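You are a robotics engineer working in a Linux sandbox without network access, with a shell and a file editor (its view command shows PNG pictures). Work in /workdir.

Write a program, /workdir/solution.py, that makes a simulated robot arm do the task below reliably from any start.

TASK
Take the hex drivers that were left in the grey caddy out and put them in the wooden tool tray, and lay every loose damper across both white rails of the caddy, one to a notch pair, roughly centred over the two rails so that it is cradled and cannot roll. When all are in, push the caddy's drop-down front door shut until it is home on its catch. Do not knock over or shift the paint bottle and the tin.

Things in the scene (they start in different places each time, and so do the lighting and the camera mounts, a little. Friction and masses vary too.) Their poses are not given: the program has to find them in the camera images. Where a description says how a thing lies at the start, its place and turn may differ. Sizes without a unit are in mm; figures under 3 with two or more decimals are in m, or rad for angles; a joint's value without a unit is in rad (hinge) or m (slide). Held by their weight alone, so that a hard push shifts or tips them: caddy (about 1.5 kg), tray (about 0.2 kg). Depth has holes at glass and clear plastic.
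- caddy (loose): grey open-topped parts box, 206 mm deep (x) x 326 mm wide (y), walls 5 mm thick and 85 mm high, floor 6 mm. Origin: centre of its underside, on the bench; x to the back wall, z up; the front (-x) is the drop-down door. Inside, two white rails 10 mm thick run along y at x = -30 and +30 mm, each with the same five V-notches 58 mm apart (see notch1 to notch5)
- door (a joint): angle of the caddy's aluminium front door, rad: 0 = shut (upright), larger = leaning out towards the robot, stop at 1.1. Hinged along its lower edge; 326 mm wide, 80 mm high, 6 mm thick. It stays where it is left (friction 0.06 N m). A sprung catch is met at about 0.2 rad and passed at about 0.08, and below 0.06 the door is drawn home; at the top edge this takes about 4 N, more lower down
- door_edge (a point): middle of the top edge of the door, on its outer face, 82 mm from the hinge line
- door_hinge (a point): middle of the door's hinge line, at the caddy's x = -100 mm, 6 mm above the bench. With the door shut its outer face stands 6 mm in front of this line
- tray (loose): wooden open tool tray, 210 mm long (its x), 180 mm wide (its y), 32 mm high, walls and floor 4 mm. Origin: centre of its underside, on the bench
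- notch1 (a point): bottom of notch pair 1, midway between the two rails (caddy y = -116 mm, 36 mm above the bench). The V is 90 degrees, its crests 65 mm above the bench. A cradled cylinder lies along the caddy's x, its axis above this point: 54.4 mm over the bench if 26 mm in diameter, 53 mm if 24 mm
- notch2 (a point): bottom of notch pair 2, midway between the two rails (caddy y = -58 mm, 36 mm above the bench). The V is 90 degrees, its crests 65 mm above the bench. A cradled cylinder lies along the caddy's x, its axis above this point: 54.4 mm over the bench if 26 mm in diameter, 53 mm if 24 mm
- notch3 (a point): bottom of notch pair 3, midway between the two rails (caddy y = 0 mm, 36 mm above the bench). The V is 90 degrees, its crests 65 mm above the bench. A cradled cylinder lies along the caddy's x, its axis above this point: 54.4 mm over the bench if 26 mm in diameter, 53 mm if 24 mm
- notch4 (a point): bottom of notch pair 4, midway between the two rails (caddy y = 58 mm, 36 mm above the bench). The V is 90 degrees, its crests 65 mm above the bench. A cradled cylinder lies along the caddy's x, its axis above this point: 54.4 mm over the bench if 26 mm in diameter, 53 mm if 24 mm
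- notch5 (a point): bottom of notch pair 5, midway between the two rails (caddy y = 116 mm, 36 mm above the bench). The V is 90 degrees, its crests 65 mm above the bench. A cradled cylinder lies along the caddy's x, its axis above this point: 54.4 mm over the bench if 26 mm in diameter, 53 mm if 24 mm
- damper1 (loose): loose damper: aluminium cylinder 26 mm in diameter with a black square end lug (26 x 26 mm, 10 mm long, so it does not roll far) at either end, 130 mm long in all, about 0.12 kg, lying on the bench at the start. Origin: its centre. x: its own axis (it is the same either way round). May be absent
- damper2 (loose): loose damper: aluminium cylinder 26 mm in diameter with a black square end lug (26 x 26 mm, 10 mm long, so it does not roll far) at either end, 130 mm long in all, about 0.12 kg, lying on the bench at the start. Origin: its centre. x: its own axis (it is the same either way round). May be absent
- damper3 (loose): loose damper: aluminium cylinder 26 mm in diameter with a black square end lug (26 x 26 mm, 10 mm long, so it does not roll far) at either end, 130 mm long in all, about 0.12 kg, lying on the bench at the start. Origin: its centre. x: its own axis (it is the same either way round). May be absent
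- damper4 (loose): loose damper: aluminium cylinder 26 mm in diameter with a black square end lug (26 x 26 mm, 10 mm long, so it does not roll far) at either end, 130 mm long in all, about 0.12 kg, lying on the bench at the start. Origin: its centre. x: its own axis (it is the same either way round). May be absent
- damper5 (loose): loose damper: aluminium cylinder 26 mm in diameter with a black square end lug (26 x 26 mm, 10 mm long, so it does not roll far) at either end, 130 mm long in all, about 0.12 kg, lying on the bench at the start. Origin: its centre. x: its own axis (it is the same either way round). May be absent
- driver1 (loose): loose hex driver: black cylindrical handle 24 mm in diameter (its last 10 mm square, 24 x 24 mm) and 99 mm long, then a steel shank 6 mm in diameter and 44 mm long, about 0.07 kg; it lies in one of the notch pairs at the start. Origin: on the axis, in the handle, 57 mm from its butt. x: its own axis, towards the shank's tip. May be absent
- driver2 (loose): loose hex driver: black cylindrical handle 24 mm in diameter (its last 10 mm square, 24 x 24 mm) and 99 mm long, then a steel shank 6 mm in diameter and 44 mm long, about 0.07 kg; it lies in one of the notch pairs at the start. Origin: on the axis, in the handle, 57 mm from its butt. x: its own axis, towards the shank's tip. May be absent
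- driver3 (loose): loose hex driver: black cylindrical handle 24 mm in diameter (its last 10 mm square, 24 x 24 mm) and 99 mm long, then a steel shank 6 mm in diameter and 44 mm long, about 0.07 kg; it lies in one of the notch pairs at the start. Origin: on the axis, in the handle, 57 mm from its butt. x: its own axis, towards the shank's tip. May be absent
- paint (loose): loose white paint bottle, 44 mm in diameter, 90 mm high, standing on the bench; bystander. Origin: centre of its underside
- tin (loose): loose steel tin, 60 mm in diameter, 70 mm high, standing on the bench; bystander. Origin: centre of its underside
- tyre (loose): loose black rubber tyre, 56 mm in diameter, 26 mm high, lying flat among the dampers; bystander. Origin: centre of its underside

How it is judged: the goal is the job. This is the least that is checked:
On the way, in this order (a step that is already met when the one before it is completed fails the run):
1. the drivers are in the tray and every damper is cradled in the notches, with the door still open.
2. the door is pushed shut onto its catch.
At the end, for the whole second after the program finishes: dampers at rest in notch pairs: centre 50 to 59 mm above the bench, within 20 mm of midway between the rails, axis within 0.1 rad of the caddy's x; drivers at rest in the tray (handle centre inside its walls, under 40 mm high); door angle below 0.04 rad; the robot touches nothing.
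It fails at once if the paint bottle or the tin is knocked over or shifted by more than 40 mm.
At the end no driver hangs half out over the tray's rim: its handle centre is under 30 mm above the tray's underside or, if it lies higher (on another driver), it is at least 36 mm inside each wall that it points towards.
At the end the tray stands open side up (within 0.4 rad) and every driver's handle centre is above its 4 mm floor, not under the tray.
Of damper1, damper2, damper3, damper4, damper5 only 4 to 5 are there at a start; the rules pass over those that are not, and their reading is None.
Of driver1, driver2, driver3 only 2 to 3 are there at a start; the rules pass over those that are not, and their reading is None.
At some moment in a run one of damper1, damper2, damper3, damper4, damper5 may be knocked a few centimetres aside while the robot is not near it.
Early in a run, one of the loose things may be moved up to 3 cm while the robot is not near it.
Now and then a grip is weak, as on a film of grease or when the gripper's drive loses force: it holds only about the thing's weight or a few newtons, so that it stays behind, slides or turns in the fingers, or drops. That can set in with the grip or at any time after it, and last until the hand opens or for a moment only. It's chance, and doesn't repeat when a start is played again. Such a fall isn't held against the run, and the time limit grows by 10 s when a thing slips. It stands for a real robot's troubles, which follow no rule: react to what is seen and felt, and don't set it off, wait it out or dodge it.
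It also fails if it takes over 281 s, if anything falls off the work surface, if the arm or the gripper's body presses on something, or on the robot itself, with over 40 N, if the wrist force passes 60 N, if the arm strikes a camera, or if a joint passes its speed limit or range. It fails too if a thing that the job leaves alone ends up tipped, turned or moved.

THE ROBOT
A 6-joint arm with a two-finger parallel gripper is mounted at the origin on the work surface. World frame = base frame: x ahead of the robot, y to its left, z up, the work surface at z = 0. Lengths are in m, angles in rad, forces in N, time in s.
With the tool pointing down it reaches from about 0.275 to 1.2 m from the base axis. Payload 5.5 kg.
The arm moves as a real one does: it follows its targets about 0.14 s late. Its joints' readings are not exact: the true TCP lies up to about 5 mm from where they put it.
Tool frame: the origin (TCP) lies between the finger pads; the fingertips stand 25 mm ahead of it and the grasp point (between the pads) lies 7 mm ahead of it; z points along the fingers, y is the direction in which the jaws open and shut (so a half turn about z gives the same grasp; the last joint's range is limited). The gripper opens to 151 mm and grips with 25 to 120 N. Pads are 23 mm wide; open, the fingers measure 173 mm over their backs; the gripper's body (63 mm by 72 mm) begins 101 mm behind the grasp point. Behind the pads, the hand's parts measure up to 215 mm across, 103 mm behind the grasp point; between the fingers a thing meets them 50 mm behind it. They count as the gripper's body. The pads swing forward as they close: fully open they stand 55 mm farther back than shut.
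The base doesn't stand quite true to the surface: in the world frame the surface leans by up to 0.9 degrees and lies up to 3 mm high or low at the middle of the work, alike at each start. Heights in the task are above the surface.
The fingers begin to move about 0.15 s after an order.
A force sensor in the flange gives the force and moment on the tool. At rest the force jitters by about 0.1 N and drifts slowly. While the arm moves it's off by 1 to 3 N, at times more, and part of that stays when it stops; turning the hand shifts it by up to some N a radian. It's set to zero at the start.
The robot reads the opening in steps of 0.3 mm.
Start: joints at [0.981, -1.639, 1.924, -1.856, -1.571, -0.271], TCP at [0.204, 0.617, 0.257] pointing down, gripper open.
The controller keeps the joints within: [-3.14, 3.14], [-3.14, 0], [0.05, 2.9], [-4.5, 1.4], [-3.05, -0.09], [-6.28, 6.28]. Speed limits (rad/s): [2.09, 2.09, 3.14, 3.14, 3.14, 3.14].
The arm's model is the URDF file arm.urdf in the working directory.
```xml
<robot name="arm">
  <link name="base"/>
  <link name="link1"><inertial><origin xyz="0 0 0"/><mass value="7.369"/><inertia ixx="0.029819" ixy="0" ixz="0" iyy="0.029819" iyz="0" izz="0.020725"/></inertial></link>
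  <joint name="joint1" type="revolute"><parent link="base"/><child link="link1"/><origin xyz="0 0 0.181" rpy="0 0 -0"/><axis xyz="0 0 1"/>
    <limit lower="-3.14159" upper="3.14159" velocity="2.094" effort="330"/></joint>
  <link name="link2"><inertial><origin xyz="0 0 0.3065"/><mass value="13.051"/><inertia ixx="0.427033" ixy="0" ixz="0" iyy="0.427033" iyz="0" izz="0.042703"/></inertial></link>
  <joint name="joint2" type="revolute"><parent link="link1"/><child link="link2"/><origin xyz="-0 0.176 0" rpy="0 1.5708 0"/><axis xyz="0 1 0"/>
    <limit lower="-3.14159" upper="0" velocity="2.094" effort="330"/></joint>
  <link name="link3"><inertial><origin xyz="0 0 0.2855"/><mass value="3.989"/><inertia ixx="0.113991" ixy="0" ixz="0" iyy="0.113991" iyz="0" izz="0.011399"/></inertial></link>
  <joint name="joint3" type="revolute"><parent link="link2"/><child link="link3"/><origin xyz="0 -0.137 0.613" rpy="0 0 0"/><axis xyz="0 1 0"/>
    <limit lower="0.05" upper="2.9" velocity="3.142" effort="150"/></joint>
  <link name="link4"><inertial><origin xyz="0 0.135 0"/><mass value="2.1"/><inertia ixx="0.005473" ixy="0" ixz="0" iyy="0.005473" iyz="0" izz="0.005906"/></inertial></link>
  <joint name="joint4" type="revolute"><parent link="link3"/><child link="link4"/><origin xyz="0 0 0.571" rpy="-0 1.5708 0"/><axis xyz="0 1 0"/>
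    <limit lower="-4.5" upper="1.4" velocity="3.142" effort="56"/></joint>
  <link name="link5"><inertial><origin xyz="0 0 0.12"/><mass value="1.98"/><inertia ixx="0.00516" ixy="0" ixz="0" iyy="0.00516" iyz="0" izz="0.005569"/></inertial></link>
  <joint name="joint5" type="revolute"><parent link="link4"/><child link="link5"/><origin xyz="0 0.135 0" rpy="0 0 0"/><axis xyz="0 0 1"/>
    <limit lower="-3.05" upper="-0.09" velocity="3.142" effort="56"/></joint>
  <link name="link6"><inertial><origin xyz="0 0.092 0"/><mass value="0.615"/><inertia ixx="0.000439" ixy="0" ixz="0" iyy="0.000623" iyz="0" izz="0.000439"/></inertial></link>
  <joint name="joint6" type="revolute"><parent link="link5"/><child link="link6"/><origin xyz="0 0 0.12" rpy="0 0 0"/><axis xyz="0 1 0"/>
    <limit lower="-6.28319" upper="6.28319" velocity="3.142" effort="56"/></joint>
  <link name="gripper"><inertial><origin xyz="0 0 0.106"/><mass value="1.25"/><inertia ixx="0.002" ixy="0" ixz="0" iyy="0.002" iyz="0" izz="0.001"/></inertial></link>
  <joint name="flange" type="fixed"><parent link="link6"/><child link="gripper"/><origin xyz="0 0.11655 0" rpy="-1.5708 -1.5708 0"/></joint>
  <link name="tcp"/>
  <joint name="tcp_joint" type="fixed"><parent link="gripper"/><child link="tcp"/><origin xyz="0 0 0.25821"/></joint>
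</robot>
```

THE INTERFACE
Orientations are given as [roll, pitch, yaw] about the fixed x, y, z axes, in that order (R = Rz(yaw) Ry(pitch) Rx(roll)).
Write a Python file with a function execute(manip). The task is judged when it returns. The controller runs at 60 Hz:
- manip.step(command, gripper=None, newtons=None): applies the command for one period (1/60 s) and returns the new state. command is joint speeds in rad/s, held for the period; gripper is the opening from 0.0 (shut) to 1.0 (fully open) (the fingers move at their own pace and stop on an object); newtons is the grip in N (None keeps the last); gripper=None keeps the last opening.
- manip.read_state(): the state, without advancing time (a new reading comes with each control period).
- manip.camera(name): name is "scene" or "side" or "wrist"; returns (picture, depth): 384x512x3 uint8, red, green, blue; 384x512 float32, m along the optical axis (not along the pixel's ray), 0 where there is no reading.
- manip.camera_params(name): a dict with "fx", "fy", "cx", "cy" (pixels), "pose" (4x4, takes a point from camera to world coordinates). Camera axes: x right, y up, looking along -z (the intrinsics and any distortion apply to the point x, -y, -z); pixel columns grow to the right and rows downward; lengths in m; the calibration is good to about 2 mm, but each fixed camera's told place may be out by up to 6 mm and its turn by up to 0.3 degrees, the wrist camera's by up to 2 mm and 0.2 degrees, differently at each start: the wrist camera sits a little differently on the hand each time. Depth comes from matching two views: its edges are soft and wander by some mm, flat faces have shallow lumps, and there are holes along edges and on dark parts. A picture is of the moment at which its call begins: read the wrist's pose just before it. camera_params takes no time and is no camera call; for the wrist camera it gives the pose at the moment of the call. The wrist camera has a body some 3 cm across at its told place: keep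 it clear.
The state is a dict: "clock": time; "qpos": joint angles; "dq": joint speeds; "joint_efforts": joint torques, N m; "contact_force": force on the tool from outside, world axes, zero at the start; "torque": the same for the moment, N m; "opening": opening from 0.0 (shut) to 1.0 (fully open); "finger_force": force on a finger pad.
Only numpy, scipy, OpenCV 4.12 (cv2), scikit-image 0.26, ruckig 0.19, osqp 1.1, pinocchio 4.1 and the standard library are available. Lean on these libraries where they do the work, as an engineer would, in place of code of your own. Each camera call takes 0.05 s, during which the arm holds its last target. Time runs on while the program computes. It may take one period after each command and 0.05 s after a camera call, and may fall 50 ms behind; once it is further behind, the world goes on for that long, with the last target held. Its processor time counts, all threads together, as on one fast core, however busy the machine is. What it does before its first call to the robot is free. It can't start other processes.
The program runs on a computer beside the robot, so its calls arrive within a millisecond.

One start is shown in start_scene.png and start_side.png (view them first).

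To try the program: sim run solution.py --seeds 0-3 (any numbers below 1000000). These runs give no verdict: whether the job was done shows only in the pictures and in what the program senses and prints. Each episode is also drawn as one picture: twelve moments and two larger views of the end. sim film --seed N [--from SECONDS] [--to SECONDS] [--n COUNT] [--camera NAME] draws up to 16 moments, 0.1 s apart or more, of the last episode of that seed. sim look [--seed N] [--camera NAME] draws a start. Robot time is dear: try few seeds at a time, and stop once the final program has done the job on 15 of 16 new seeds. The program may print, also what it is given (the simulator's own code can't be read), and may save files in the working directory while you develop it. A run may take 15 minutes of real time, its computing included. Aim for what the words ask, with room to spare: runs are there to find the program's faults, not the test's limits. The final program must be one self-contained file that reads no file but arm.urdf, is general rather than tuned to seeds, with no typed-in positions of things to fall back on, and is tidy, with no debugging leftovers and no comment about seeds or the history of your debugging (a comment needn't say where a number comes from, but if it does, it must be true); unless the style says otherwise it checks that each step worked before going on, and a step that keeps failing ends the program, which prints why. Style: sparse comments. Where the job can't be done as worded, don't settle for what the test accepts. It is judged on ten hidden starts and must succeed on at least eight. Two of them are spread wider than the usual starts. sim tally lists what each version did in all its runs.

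View /workdir/start_scene.png

View /workdir/start_side.png

```bash
cd /workdir; ls -la; sim --help; nproc; python -V
```

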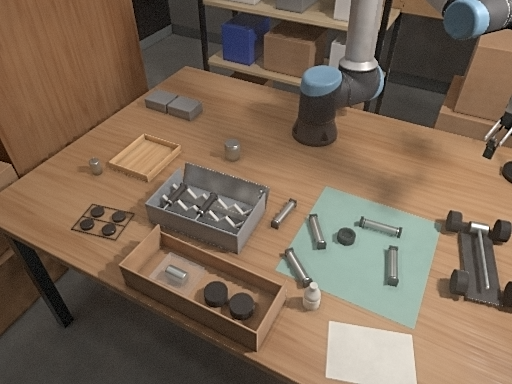

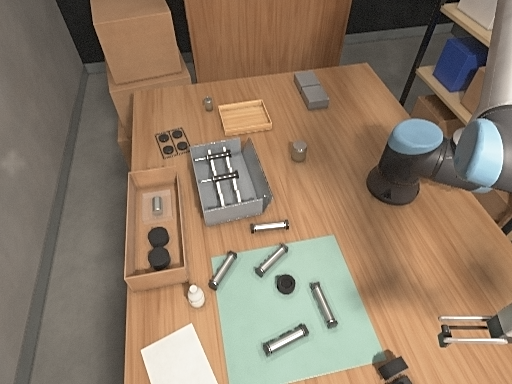

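```text
total 588
drwxr-xr-x  3 agent agent   4096 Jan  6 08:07 .
drwxr-xr-x 23 root  root    4096 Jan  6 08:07 ..
-rw-r--r--  1 agent agent   2863 Jan  1  1970 arm.urdf
drwxr-xr-x  2 agent agent   4096 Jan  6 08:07 pics
-rw-r--r--  1 agent agent 298479 Jan  1  1970 start_scene.png
-rw-r--r--  1 agent agent 286094 Jan  1  1970 start_side.png
usage: sim [-h] {run,look,film,tally} ...

positional arguments:
  {run,look,film,tally}

options:
  -h, --help            show this help message and exit
4
Python 3.13.15
```

```bash
cd /workdir; sim run --help; sim look --help; sim film --help; for s in 1 2 3 4 5 6; do sim look --seed $s; done; ls pics
```

```text
usage: sim run [-h] [--seeds SEEDS] [--film] program

positional arguments:
  program

options:
  -h, --help     show this help message and exit
  --seeds SEEDS
  --film
usage: sim look [-h] [--seed SEED] [--camera CAMERA]

options:
  -h, --help       show this help message and exit
  --seed SEED
  --camera CAMERA
usage: sim film [-h] [--seed SEED] [--from START] [--to STOP] [--n N]
                [--camera CAMERA]

options:
  -h, --help       show this help message and exit
  --seed SEED
  --from START
  --to STOP
  --n N
  --camera CAMERA
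picture: /workdir/pics/look_1.png
picture: /workdir/pics/look_2.png
picture: /workdir/pics/look_3.png
picture: /workdir/pics/look_4.png
picture: /workdir/pics/look_5.png
picture: /workdir/pics/look_6.png
look_1.png
look_2.png
look_3.png
look_4.png
look_5.png
look_6.png
```

```bash
cd /workdir; python -c "
import cv2,numpy as np
ims=[cv2.imread(f'pics/look_{i}.png') for i in range(1,7)]
print(ims[0].shape)
cv2.imwrite('m.png',np.vstack([np.hstack(ims[i:i+2]) for i in (0,2,4)]))"
```

View /workdir/m.png

```text
(384, 512, 3)
```

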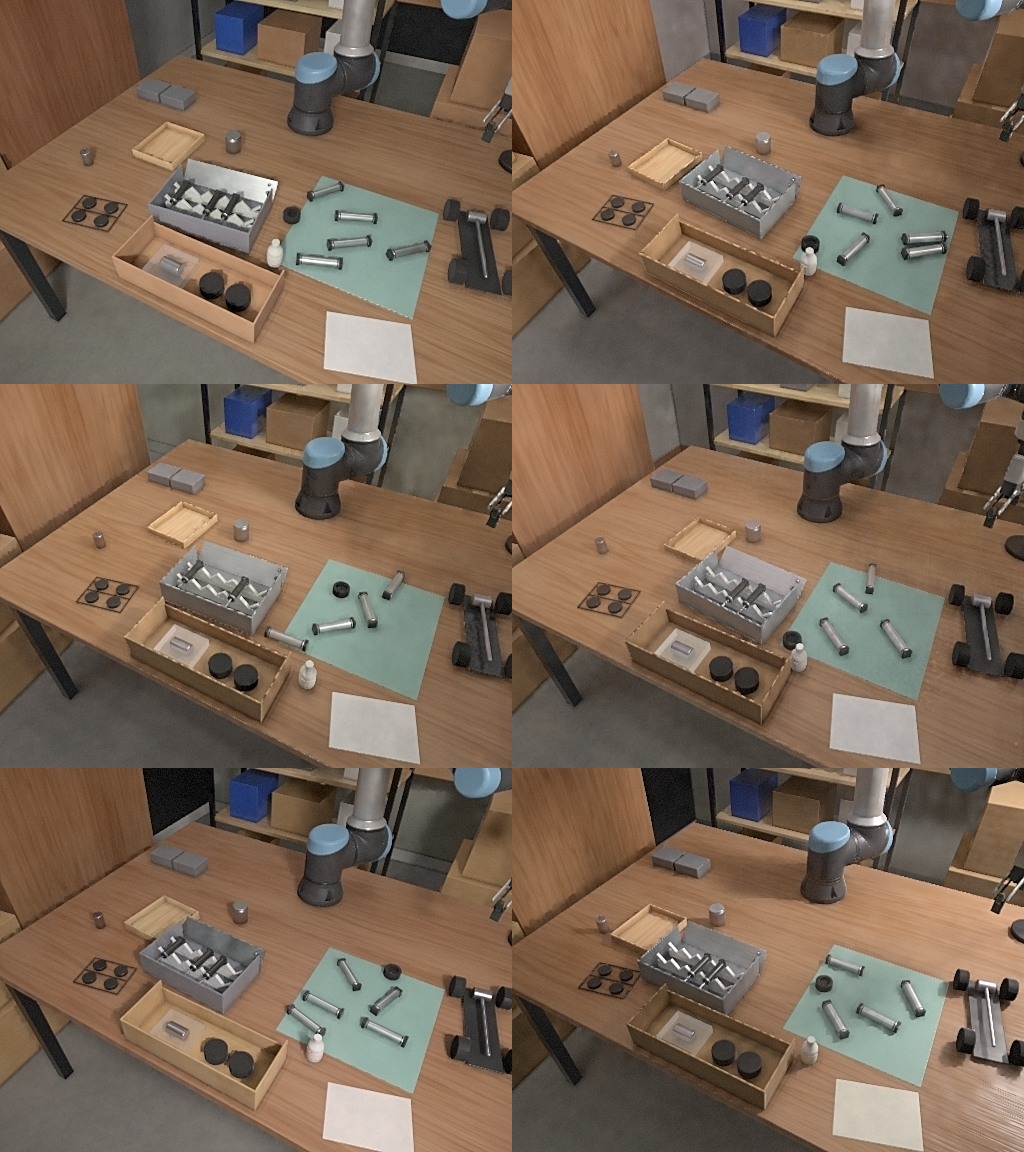

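```bash
mkdir -p /workdir/dev /workdir/data; cd /workdir; cat > dev/probe.py <<'E'
import numpy as np, pinocchio as pin, pickle, time, os
from scipy.spatial.transform import Rotation as Rot
DT=1/60
model=pin.buildModelFromUrdf('arm.urdf'); data=model.createData(); F=model.getFrameId('tcp')
def fk(q):
    pin.framesForwardKinematics(model,data,q); return data.oMf[F].homogeneous.copy()
def ik(T,q):
    q=q.copy()
    for _ in range(50):
        A=fk(q); e=np.r_[T[:3,3]-A[:3,3],pin.log3(T[:3,:3]@A[:3,:3].T)]
        if np.abs(e).max()<1e-6: break
        J=pin.computeFrameJacobian(model,data,q,F,pin.LOCAL_WORLD_ALIGNED)
        d=np.linalg.solve(J,e); q+=d*min(1,0.3/np.abs(d).max())
    return q
def pose(p,yaw):
    T=np.eye(4); T[:3,:3]=Rot.from_euler('xyz',[np.pi,0,yaw]).as_matrix(); T[:3,3]=p; return T
def execute(m):
    s=m.read_state(); q=np.array(s['qpos']); print(s); T0=fk(q); print(T0); out=[]; log=[]
    def snap(n):
        st=m.read_state(); P=m.camera_params(n); im,d=m.camera(n); out.append(dict(name=n,P=P,im=im,d=d,T=fk(np.array(st['qpos'])),st=st))
    for n in ('scene','side','wrist'): snap(n); print(n,out[-1]['P'])
    print(np.linalg.inv(T0)@np.array(out[-1]['P']['pose']))
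    yaw0=np.arctan2(T0[1,0],T0[0,0]); print(yaw0)
    def go(T,dur=2.0,g=None):
        nonlocal q
        q1=ik(T,q); n=int(dur*60); q0=q.copy()
        for i in range(1,n+40):
            u=min(1,i/n); u=u**3*(10-15*u+6*u*u); qn=q0+(q1-q0)*u
            s=m.step((qn-q)/DT,gripper=g); q=qn; log.append((q.copy(),s))
        print(q,np.array(s['qpos'])-q,s['contact_force'],s['opening'])
    go(pose([0.55,0.3,0.3],yaw0)); snap('wrist')
    go(pose([0.55,0.3,0.15],yaw0),g=0.35); snap('wrist')
    go(pose([0.65,-0.1,0.3],yaw0)); snap('wrist')
    go(pose([0.65,-0.1,0.17],yaw0),g=0.0); snap('wrist'); snap('scene'); snap('side')
    go(pose([0.55,-0.35,0.25],yaw0),g=1.0); snap('wrist')
    pickle.dump((out,log),open('data/probe.pkl','wb'))
E
time sim run dev/probe.py --seeds 3
```

```text
seed 3: ran (15.05 s)
  peaks (forces smoothed over 0.04 s; joint_speed as a share of its limit): {'wrist_N': 1.29, 'joint_speed': 0.34}
  printed:
    {'clock': 0.0, 'qpos': array([ 0.98100221, -1.63869844,  1.92419924, -1.85629963, -1.5707912 ,
           -0.27100015]), 'dq': array([-0.00169094,  0.00168019,  0.0001422 ,  0.00234378, -0.00117528,
           -0.00191052]), 'joint_efforts': array([ 1.66788176e-02, -4.02644608e+01, -4.73058183e+01, -4.55532248e+00,
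            6.35897682e-02, -8.70196386e-03]), 'contact_force': array([0., 0., 0.]), 'torque': array([-0.00725407,  0.00113619,  0.00552996]), 'finger_force': 0.0, 'opening': 0.9999469496021219}
    [[ 3.13418036e-01  9.49615256e-01 -3.45950849e-06  2.03734207e-01]
     [ 9.49615256e-01 -3.13418036e-01 -2.32320822e-06  6.17262842e-01]
     [-3.29042632e-06 -2.55706668e-06 -1.00000000e+00  2.57009622e-01]
     [ 0.00000000e+00  0.00000000e+00  0.00000000e+00  1.00000000e+00]]
    scene {'fx': 408.4080239805429, 'fy': 408.4080239805429, 'cx': 252.3012739203898, 'cy': 188.73741491789698, 'pose': array([[-0.47645747, -0.60727587,  0.63577064,  1.38967444],
           [ 0.87905137, -0.3158577 ,  0.35707506,  0.45968987],
           [-0.01603002,  0.72900613,  0.68431945,  0.96924777],
           [ 0.        ,  0.        ,  0.        ,  1.        ]])}
    side {'fx': 337.0011576055702, 'fy': 337.0011576055702, 'cx': 252.53579492948205, 'cy': 193.0823420786383, 'pose': array([[-0.98439876, -0.13140154,  0.11701593,  0.66247226],
           [ 0.17594617, -0.74052103,  0.64859198,  0.72154665],
           [ 0.00142677,  0.65906164,  0.75208757,  0.94956865],
           [ 0.        ,  0.        ,  0.        ,  1.        ]])}
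    wrist {'fx': 381.6330069424285, 'fy': 381.6330069424285, 'cx': 252.64233378083844, 'cy': 191.9451524731988, 'pose': array([[ 9.49708977e-01,  2.96563977e-01,  1.00512027e-01,
             2.18816751e-01],
           [-3.13133931e-01,  8.99486222e-01,  3.04748550e-01,
             7.02496746e-01],
           [-3.17412124e-05, -3.20896159e-01,  9.47114383e-01,
             4.54345576e-01],
           [ 0.00000000e+00,  0.00000000e+00,  0.00000000e+00,
             1.00000000e+00]])}
    [[ 2.99164426e-04  9.47115394e-01  3.20893038e-01  8.56659072e-02]
     [ 9.99999955e-01 -2.92707920e-04 -6.83599618e-05 -1.23917327e-02]
     [ 2.91831615e-05  3.20893044e-01 -9.47115438e-01 -1.97336205e-01]
     [ 0.00000000e+00  0.00000000e+00  0.00000000e+00  1.00000000e+00]]
    1.2520060315989898
    [ 0.21791152 -1.69771536  1.89926497 -1.77235013 -1.57079445 -1.03409084] [ 2.52976468e-06  1.19009703e-06  2.44386316e-06 -3.28231767e-06
     -4.95330948e-06 -2.63841609e-06] [-0.79934116 -0.54167208 -1.54320084] 0.9999469496021219
    [ 0.21791161 -1.60652858  2.09676499 -2.06103693 -1.57079445 -1.03409075] [-5.82777335e-06  2.36576510e-06  4.68268372e-06  3.79958818e-06
     -6.57555957e-06  2.92993930e-06] [-0.67163411  0.16517941 -0.9322928 ] 0.3503912466843501
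    [-0.42041712 -1.64352785  1.85099733 -1.7782695  -1.5707967  -1.67241948] [ 1.90071215e-06 -1.65201703e-06  2.80461453e-06  1.65941140e-06
     -1.20526203e-05  3.55222826e-07] [ 0.58228686 -0.09955942 -0.82724276] 0.3503912466843501
    [-0.42041712 -1.57001773  2.0217147  -2.02249699 -1.5707967  -1.67241948] [-6.25945302e-06 -1.90355579e-06 -2.32496159e-06 -1.74302077e-06
     -6.92605360e-06  4.23706151e-06] [-0.44177613 -1.05589803 -1.29684178] 0.0
    [-0.83690775 -1.63189095  1.93070334 -1.86961287 -1.57079815 -2.08891011] [-8.08308274e-06 -2.79122085e-06  1.15356850e-06 -2.33520982e-06
     -8.42922853e-06 -1.99193062e-07] [-0.01883274 -0.04229003 -1.29740344] 0.9999469496021219
seed 3 drawn, picture: /workdir/pics/film_1_3.png
1 run

real	0m14.681s
user	0m0.017s
sys	0m0.012s
```

```bash
cd /workdir; cat > dev/show.py <<'E'
import pickle,cv2,numpy as np
out,log=pickle.load(open('data/probe.pkl','rb'))
def cloud(o):
    P=o['P'];d=o['d'];v,u=np.mgrid[:384,:512]
    p=np.stack([(u-P['cx'])/P['fx']*d,-(v-P['cy'])/P['fy']*d,-d],-1);T=np.array(P['pose'])
    return p@T[:3,:3].T+T[:3,3]
rows=[]
for o in out:
    z=cloud(o)[...,2]; c=cv2.applyColorMap(np.clip((z+0.02)/0.12*255,0,255).astype(np.uint8),cv2.COLORMAP_TURBO); c[o['d']==0]=0
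    rows.append(np.hstack([o['im'][...,::-1],c]))
cv2.imwrite('m.png',np.vstack([rows[i] for i in (0,1,2)]))
cv2.imwrite('m2.png',np.vstack([rows[i] for i in (3,4,9)]))
cv2.imwrite('m3.png',np.vstack([rows[i] for i in (5,6,8)]))
print(out[0]['P'].keys())
print(np.round([l[1]['opening'] for l in log[159:230]],3))
print(np.round([l[1]['opening'] for l in log[636:730]],3))
E
python dev/show.py
```

View /workdir/m.png

View /workdir/m2.png

View /workdir/m3.png

View /workdir/pics/film_1_3.png

```text
dict_keys(['fx', 'fy', 'cx', 'cy', 'pose'])
[1.    1.    1.    1.    1.    1.    1.    1.    1.    0.992 0.982 0.971
 0.959 0.947 0.934 0.92  0.906 0.891 0.875 0.859 0.842 0.824 0.805 0.787
 0.768 0.748 0.727 0.707 0.684 0.662 0.639 0.617 0.594 0.572 0.553 0.535
 0.516 0.498 0.482 0.463 0.445 0.428 0.41  0.391 0.375 0.359 0.352 0.35
 0.35  0.35  0.35  0.35  0.35  0.35  0.35  0.35  0.35  0.35  0.35  0.35
 0.35  0.35  0.35  0.35  0.35  0.35  0.35  0.35  0.35  0.35  0.35 ]
[0.    0.    0.    0.    0.    0.    0.    0.    0.    0.01  0.025 0.043
 0.059 0.078 0.094 0.113 0.131 0.148 0.166 0.182 0.201 0.219 0.236 0.254
 0.273 0.289 0.307 0.324 0.342 0.361 0.377 0.395 0.414 0.43  0.449 0.467
 0.484 0.502 0.518 0.537 0.555 0.572 0.59  0.609 0.625 0.643 0.66  0.678
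 0.697 0.713 0.732 0.75  0.766 0.785 0.801 0.82  0.836 0.852 0.869 0.885
 0.902 0.916 0.93  0.943 0.955 0.967 0.977 0.988 0.996 0.998 1.    1.
 1.    1.    1.    1.    1.    1.    1.    1.    1.    1.    1.    1.
 1.    1.    1.    1.    1.    1.    1.    1.    1.    1.   ]
```

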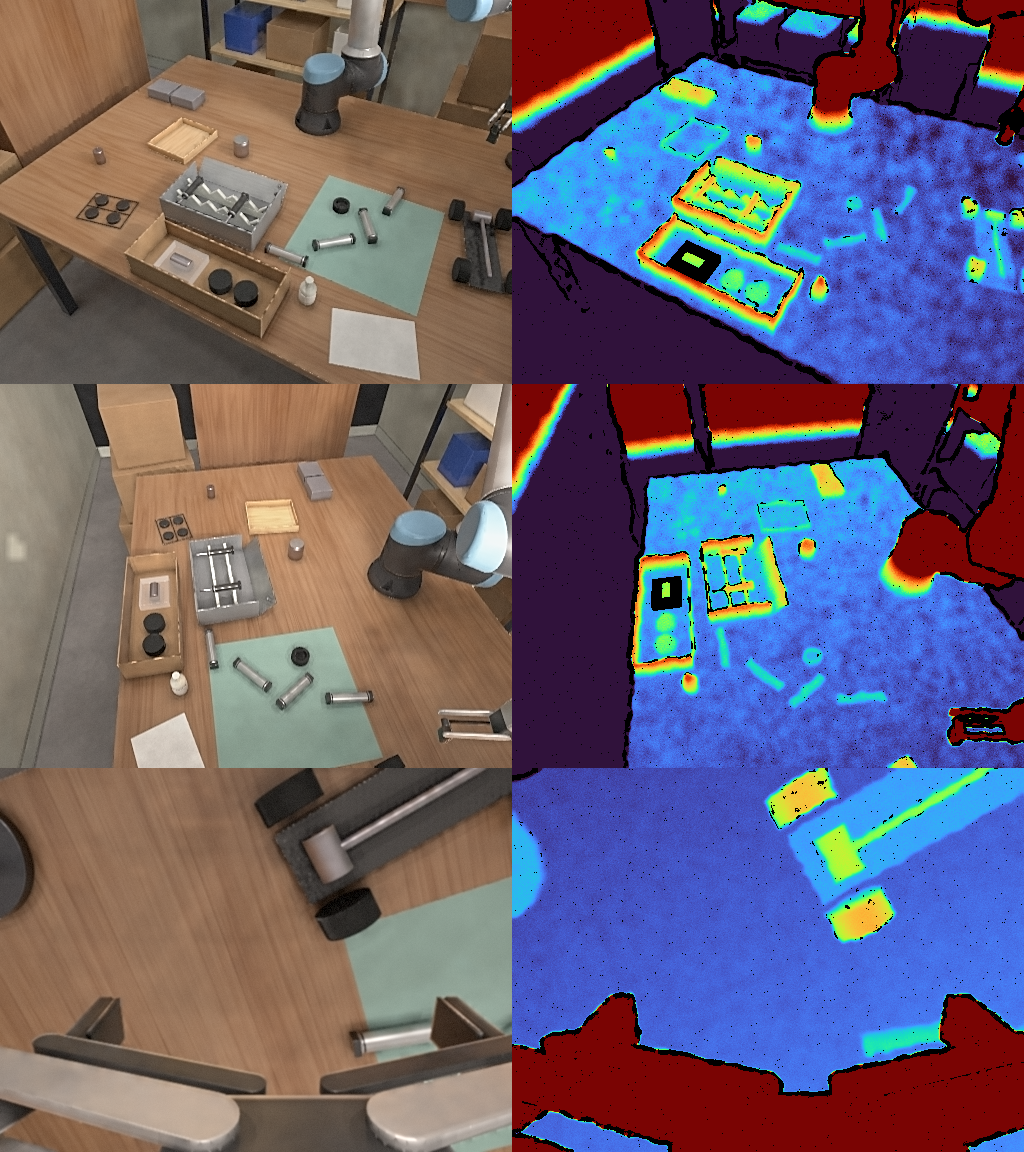

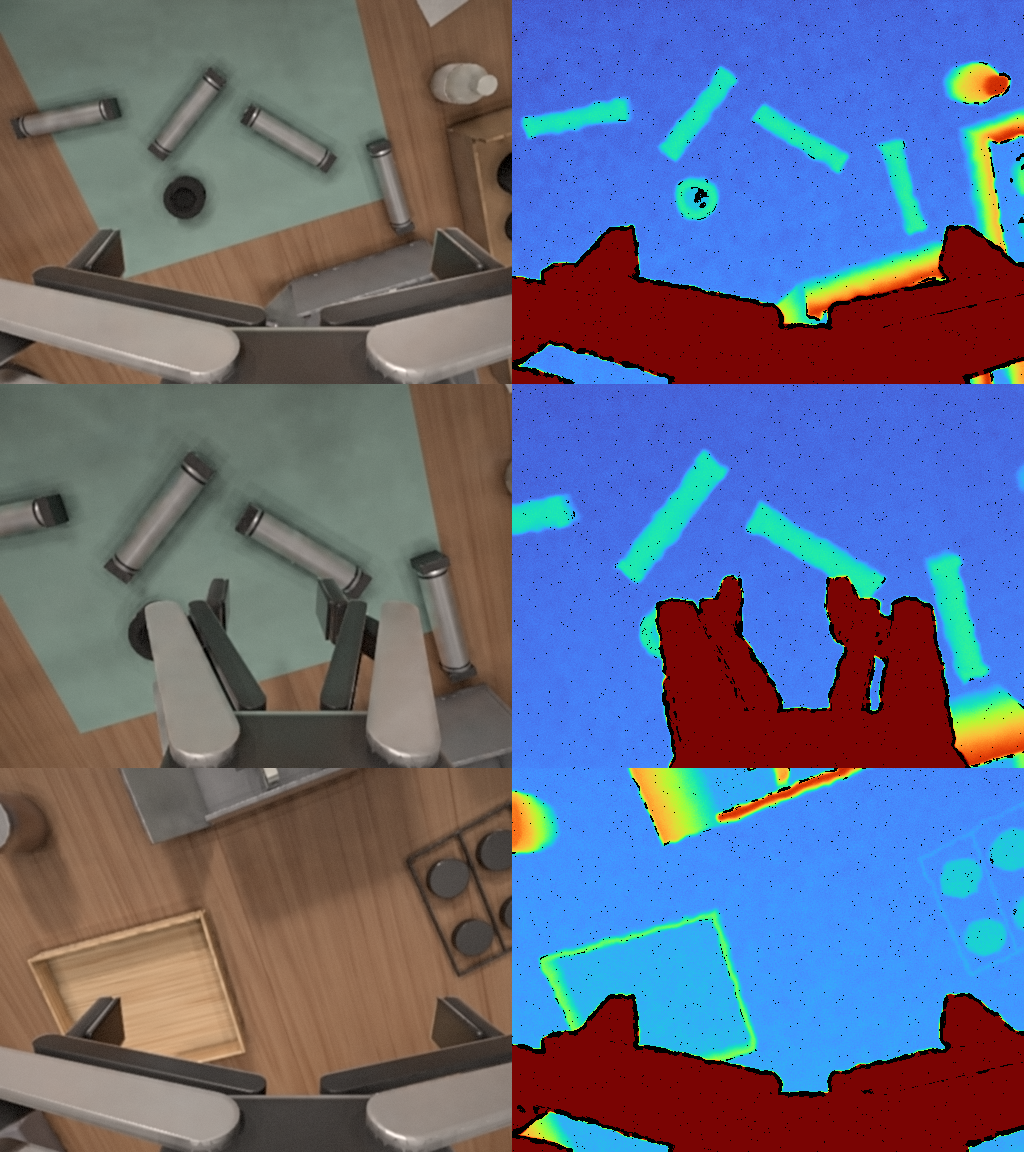

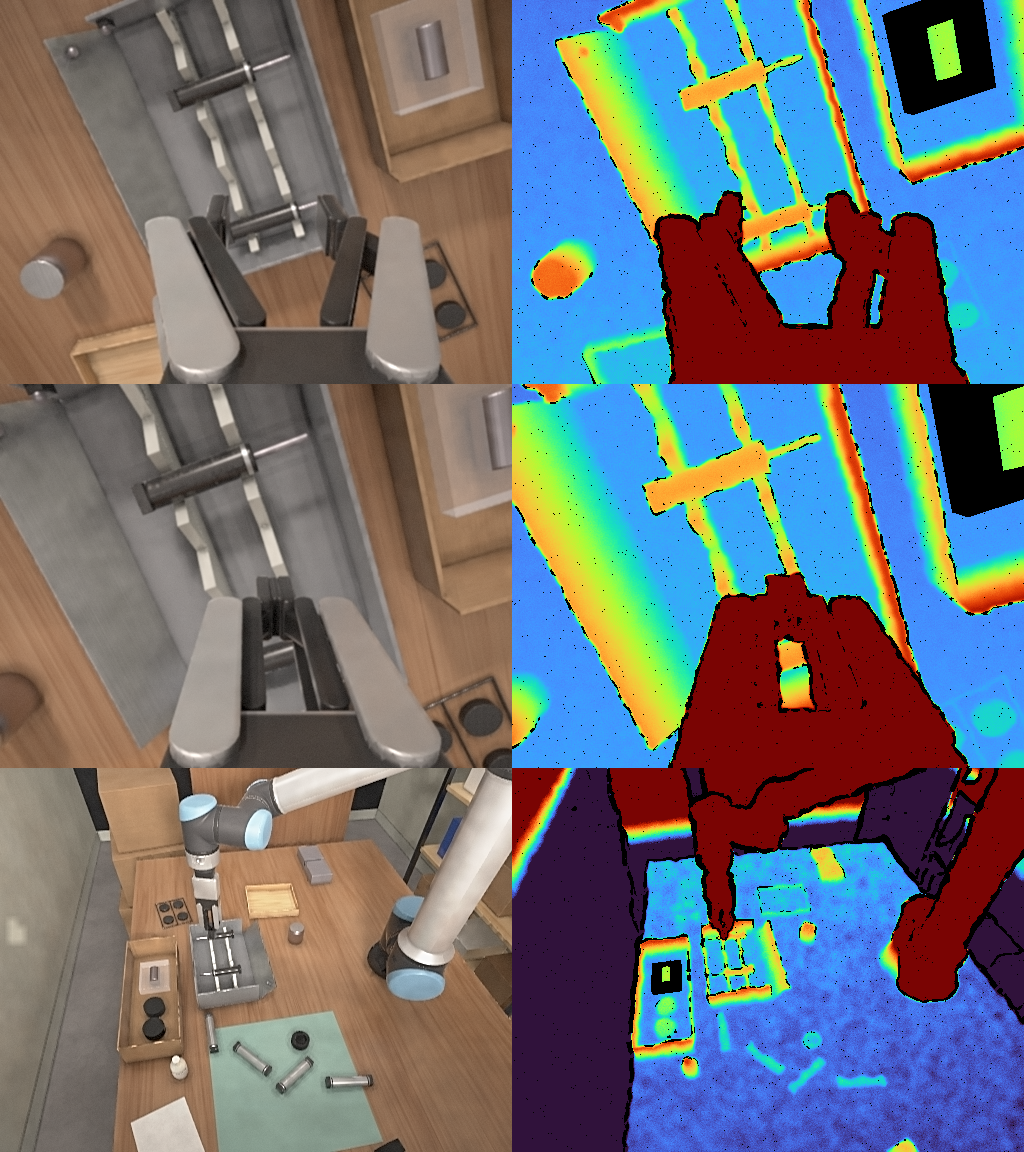

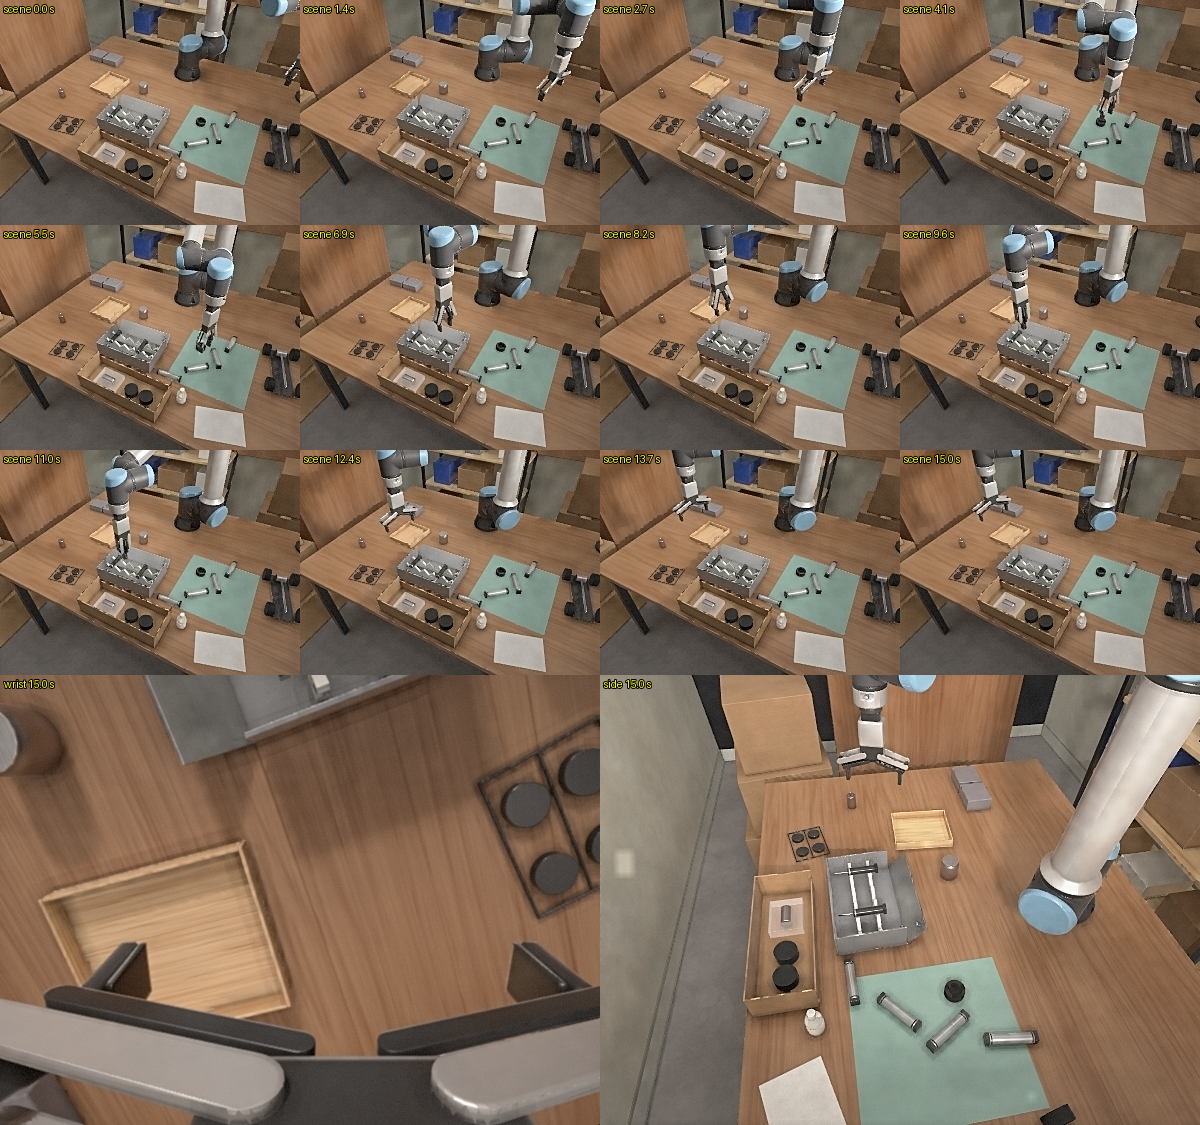

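```bash
cd /workdir; cat > dev/hand.py <<'E'
exec(open('dev/show.py').read().split('rows=[]')[0])
ims=[]
for i in (3,4,6):
    o=out[i];p=cloud(o);T=np.linalg.inv(o['T']);t=p@T[:3,:3].T+T[:3,3]
    m=(o['d']>0)&(t[...,2]<0.04)&(np.abs(t[...,0])<0.06)
    t=t[m]*1000;col=o['im'][m][:,::-1]
    im=np.full((600,1000,3),255,np.uint8)
    for k in range(-140,41,10): cv2.line(im,(0,int((k+150)*3)),(1000,int((k+150)*3)),(200,200,255) if k else (0,0,255)); cv2.putText(im,str(k),(0,int((k+150)*3)),0,0.4,(0,0,0))
    for k in range(-110,111,10): cv2.line(im,(int(k*3+360),0),(int(k*3+360),600),(200,200,255) if k else (0,0,255))
    for k in range(-40,51,10): cv2.line(im,(int(k*3+840),0),(int(k*3+840),600),(255,200,200) if k else (0,0,255))
    r=np.clip((t[:,2]+150)*3,0,599).astype(int)
    im[r,np.clip(t[:,1]*3+360,0,999).astype(int)]=col//2
    im[r,np.clip(t[:,0]*3+840,0,999).astype(int)]=col//2
    ims.append(im)
cv2.imwrite('m.png',np.vstack(ims))
for i in (0,1,2,3,4,5,6,9):
    o=out[i];p=cloud(o)[o['d']>0];p=p[(np.abs(p[:,2])<0.02)&(p[:,0]>0.1)&(p[:,0]<1)&(abs(p[:,1])<0.7)]
    w=np.ones(len(p),bool);A=np.c_[p[:,:2]-[0.6,0],np.ones(len(p))]
    for _ in range(10):
        c=np.linalg.lstsq(A[w],p[w,2],rcond=None)[0];r=p[:,2]-A@c;w=abs(r)<2.5*r[w].std()
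    print(o['name'],c.round(4),r[w].std().round(4), (np.linalg.inv(o['T'])@o['P']['pose'])[:3,3])
E
python dev/hand.py
```

View /workdir/m.png

```text
scene [ 0.0022 -0.0123 -0.0022] 0.0033 [ 0.22205902  1.17557133 -0.71224189]
side [ 0.0032 -0.0154 -0.0003] 0.0028 [ 0.242805   0.4029404 -0.6925566]
wrist [ 0.0145  0.0041 -0.0017] 0.004 [ 0.08566526 -0.01239374 -0.19733848]
wrist [-0.0017 -0.0167  0.0016] 0.001 [ 0.08566393 -0.01239229 -0.19733756]
wrist [-0.0022 -0.0164  0.0012] 0.0008 [ 0.08566918 -0.01239459 -0.197341  ]
wrist [-0.0018 -0.0086  0.0027] 0.0027 [ 0.08566507 -0.01239278 -0.19733681]
wrist [-0.0016  0.0023  0.0046] 0.0024 [ 0.08566939 -0.01239681 -0.19733288]
wrist [-0.007  -0.0135 -0.0021] 0.0009 [ 0.0856707  -0.01239379 -0.19733436]
```

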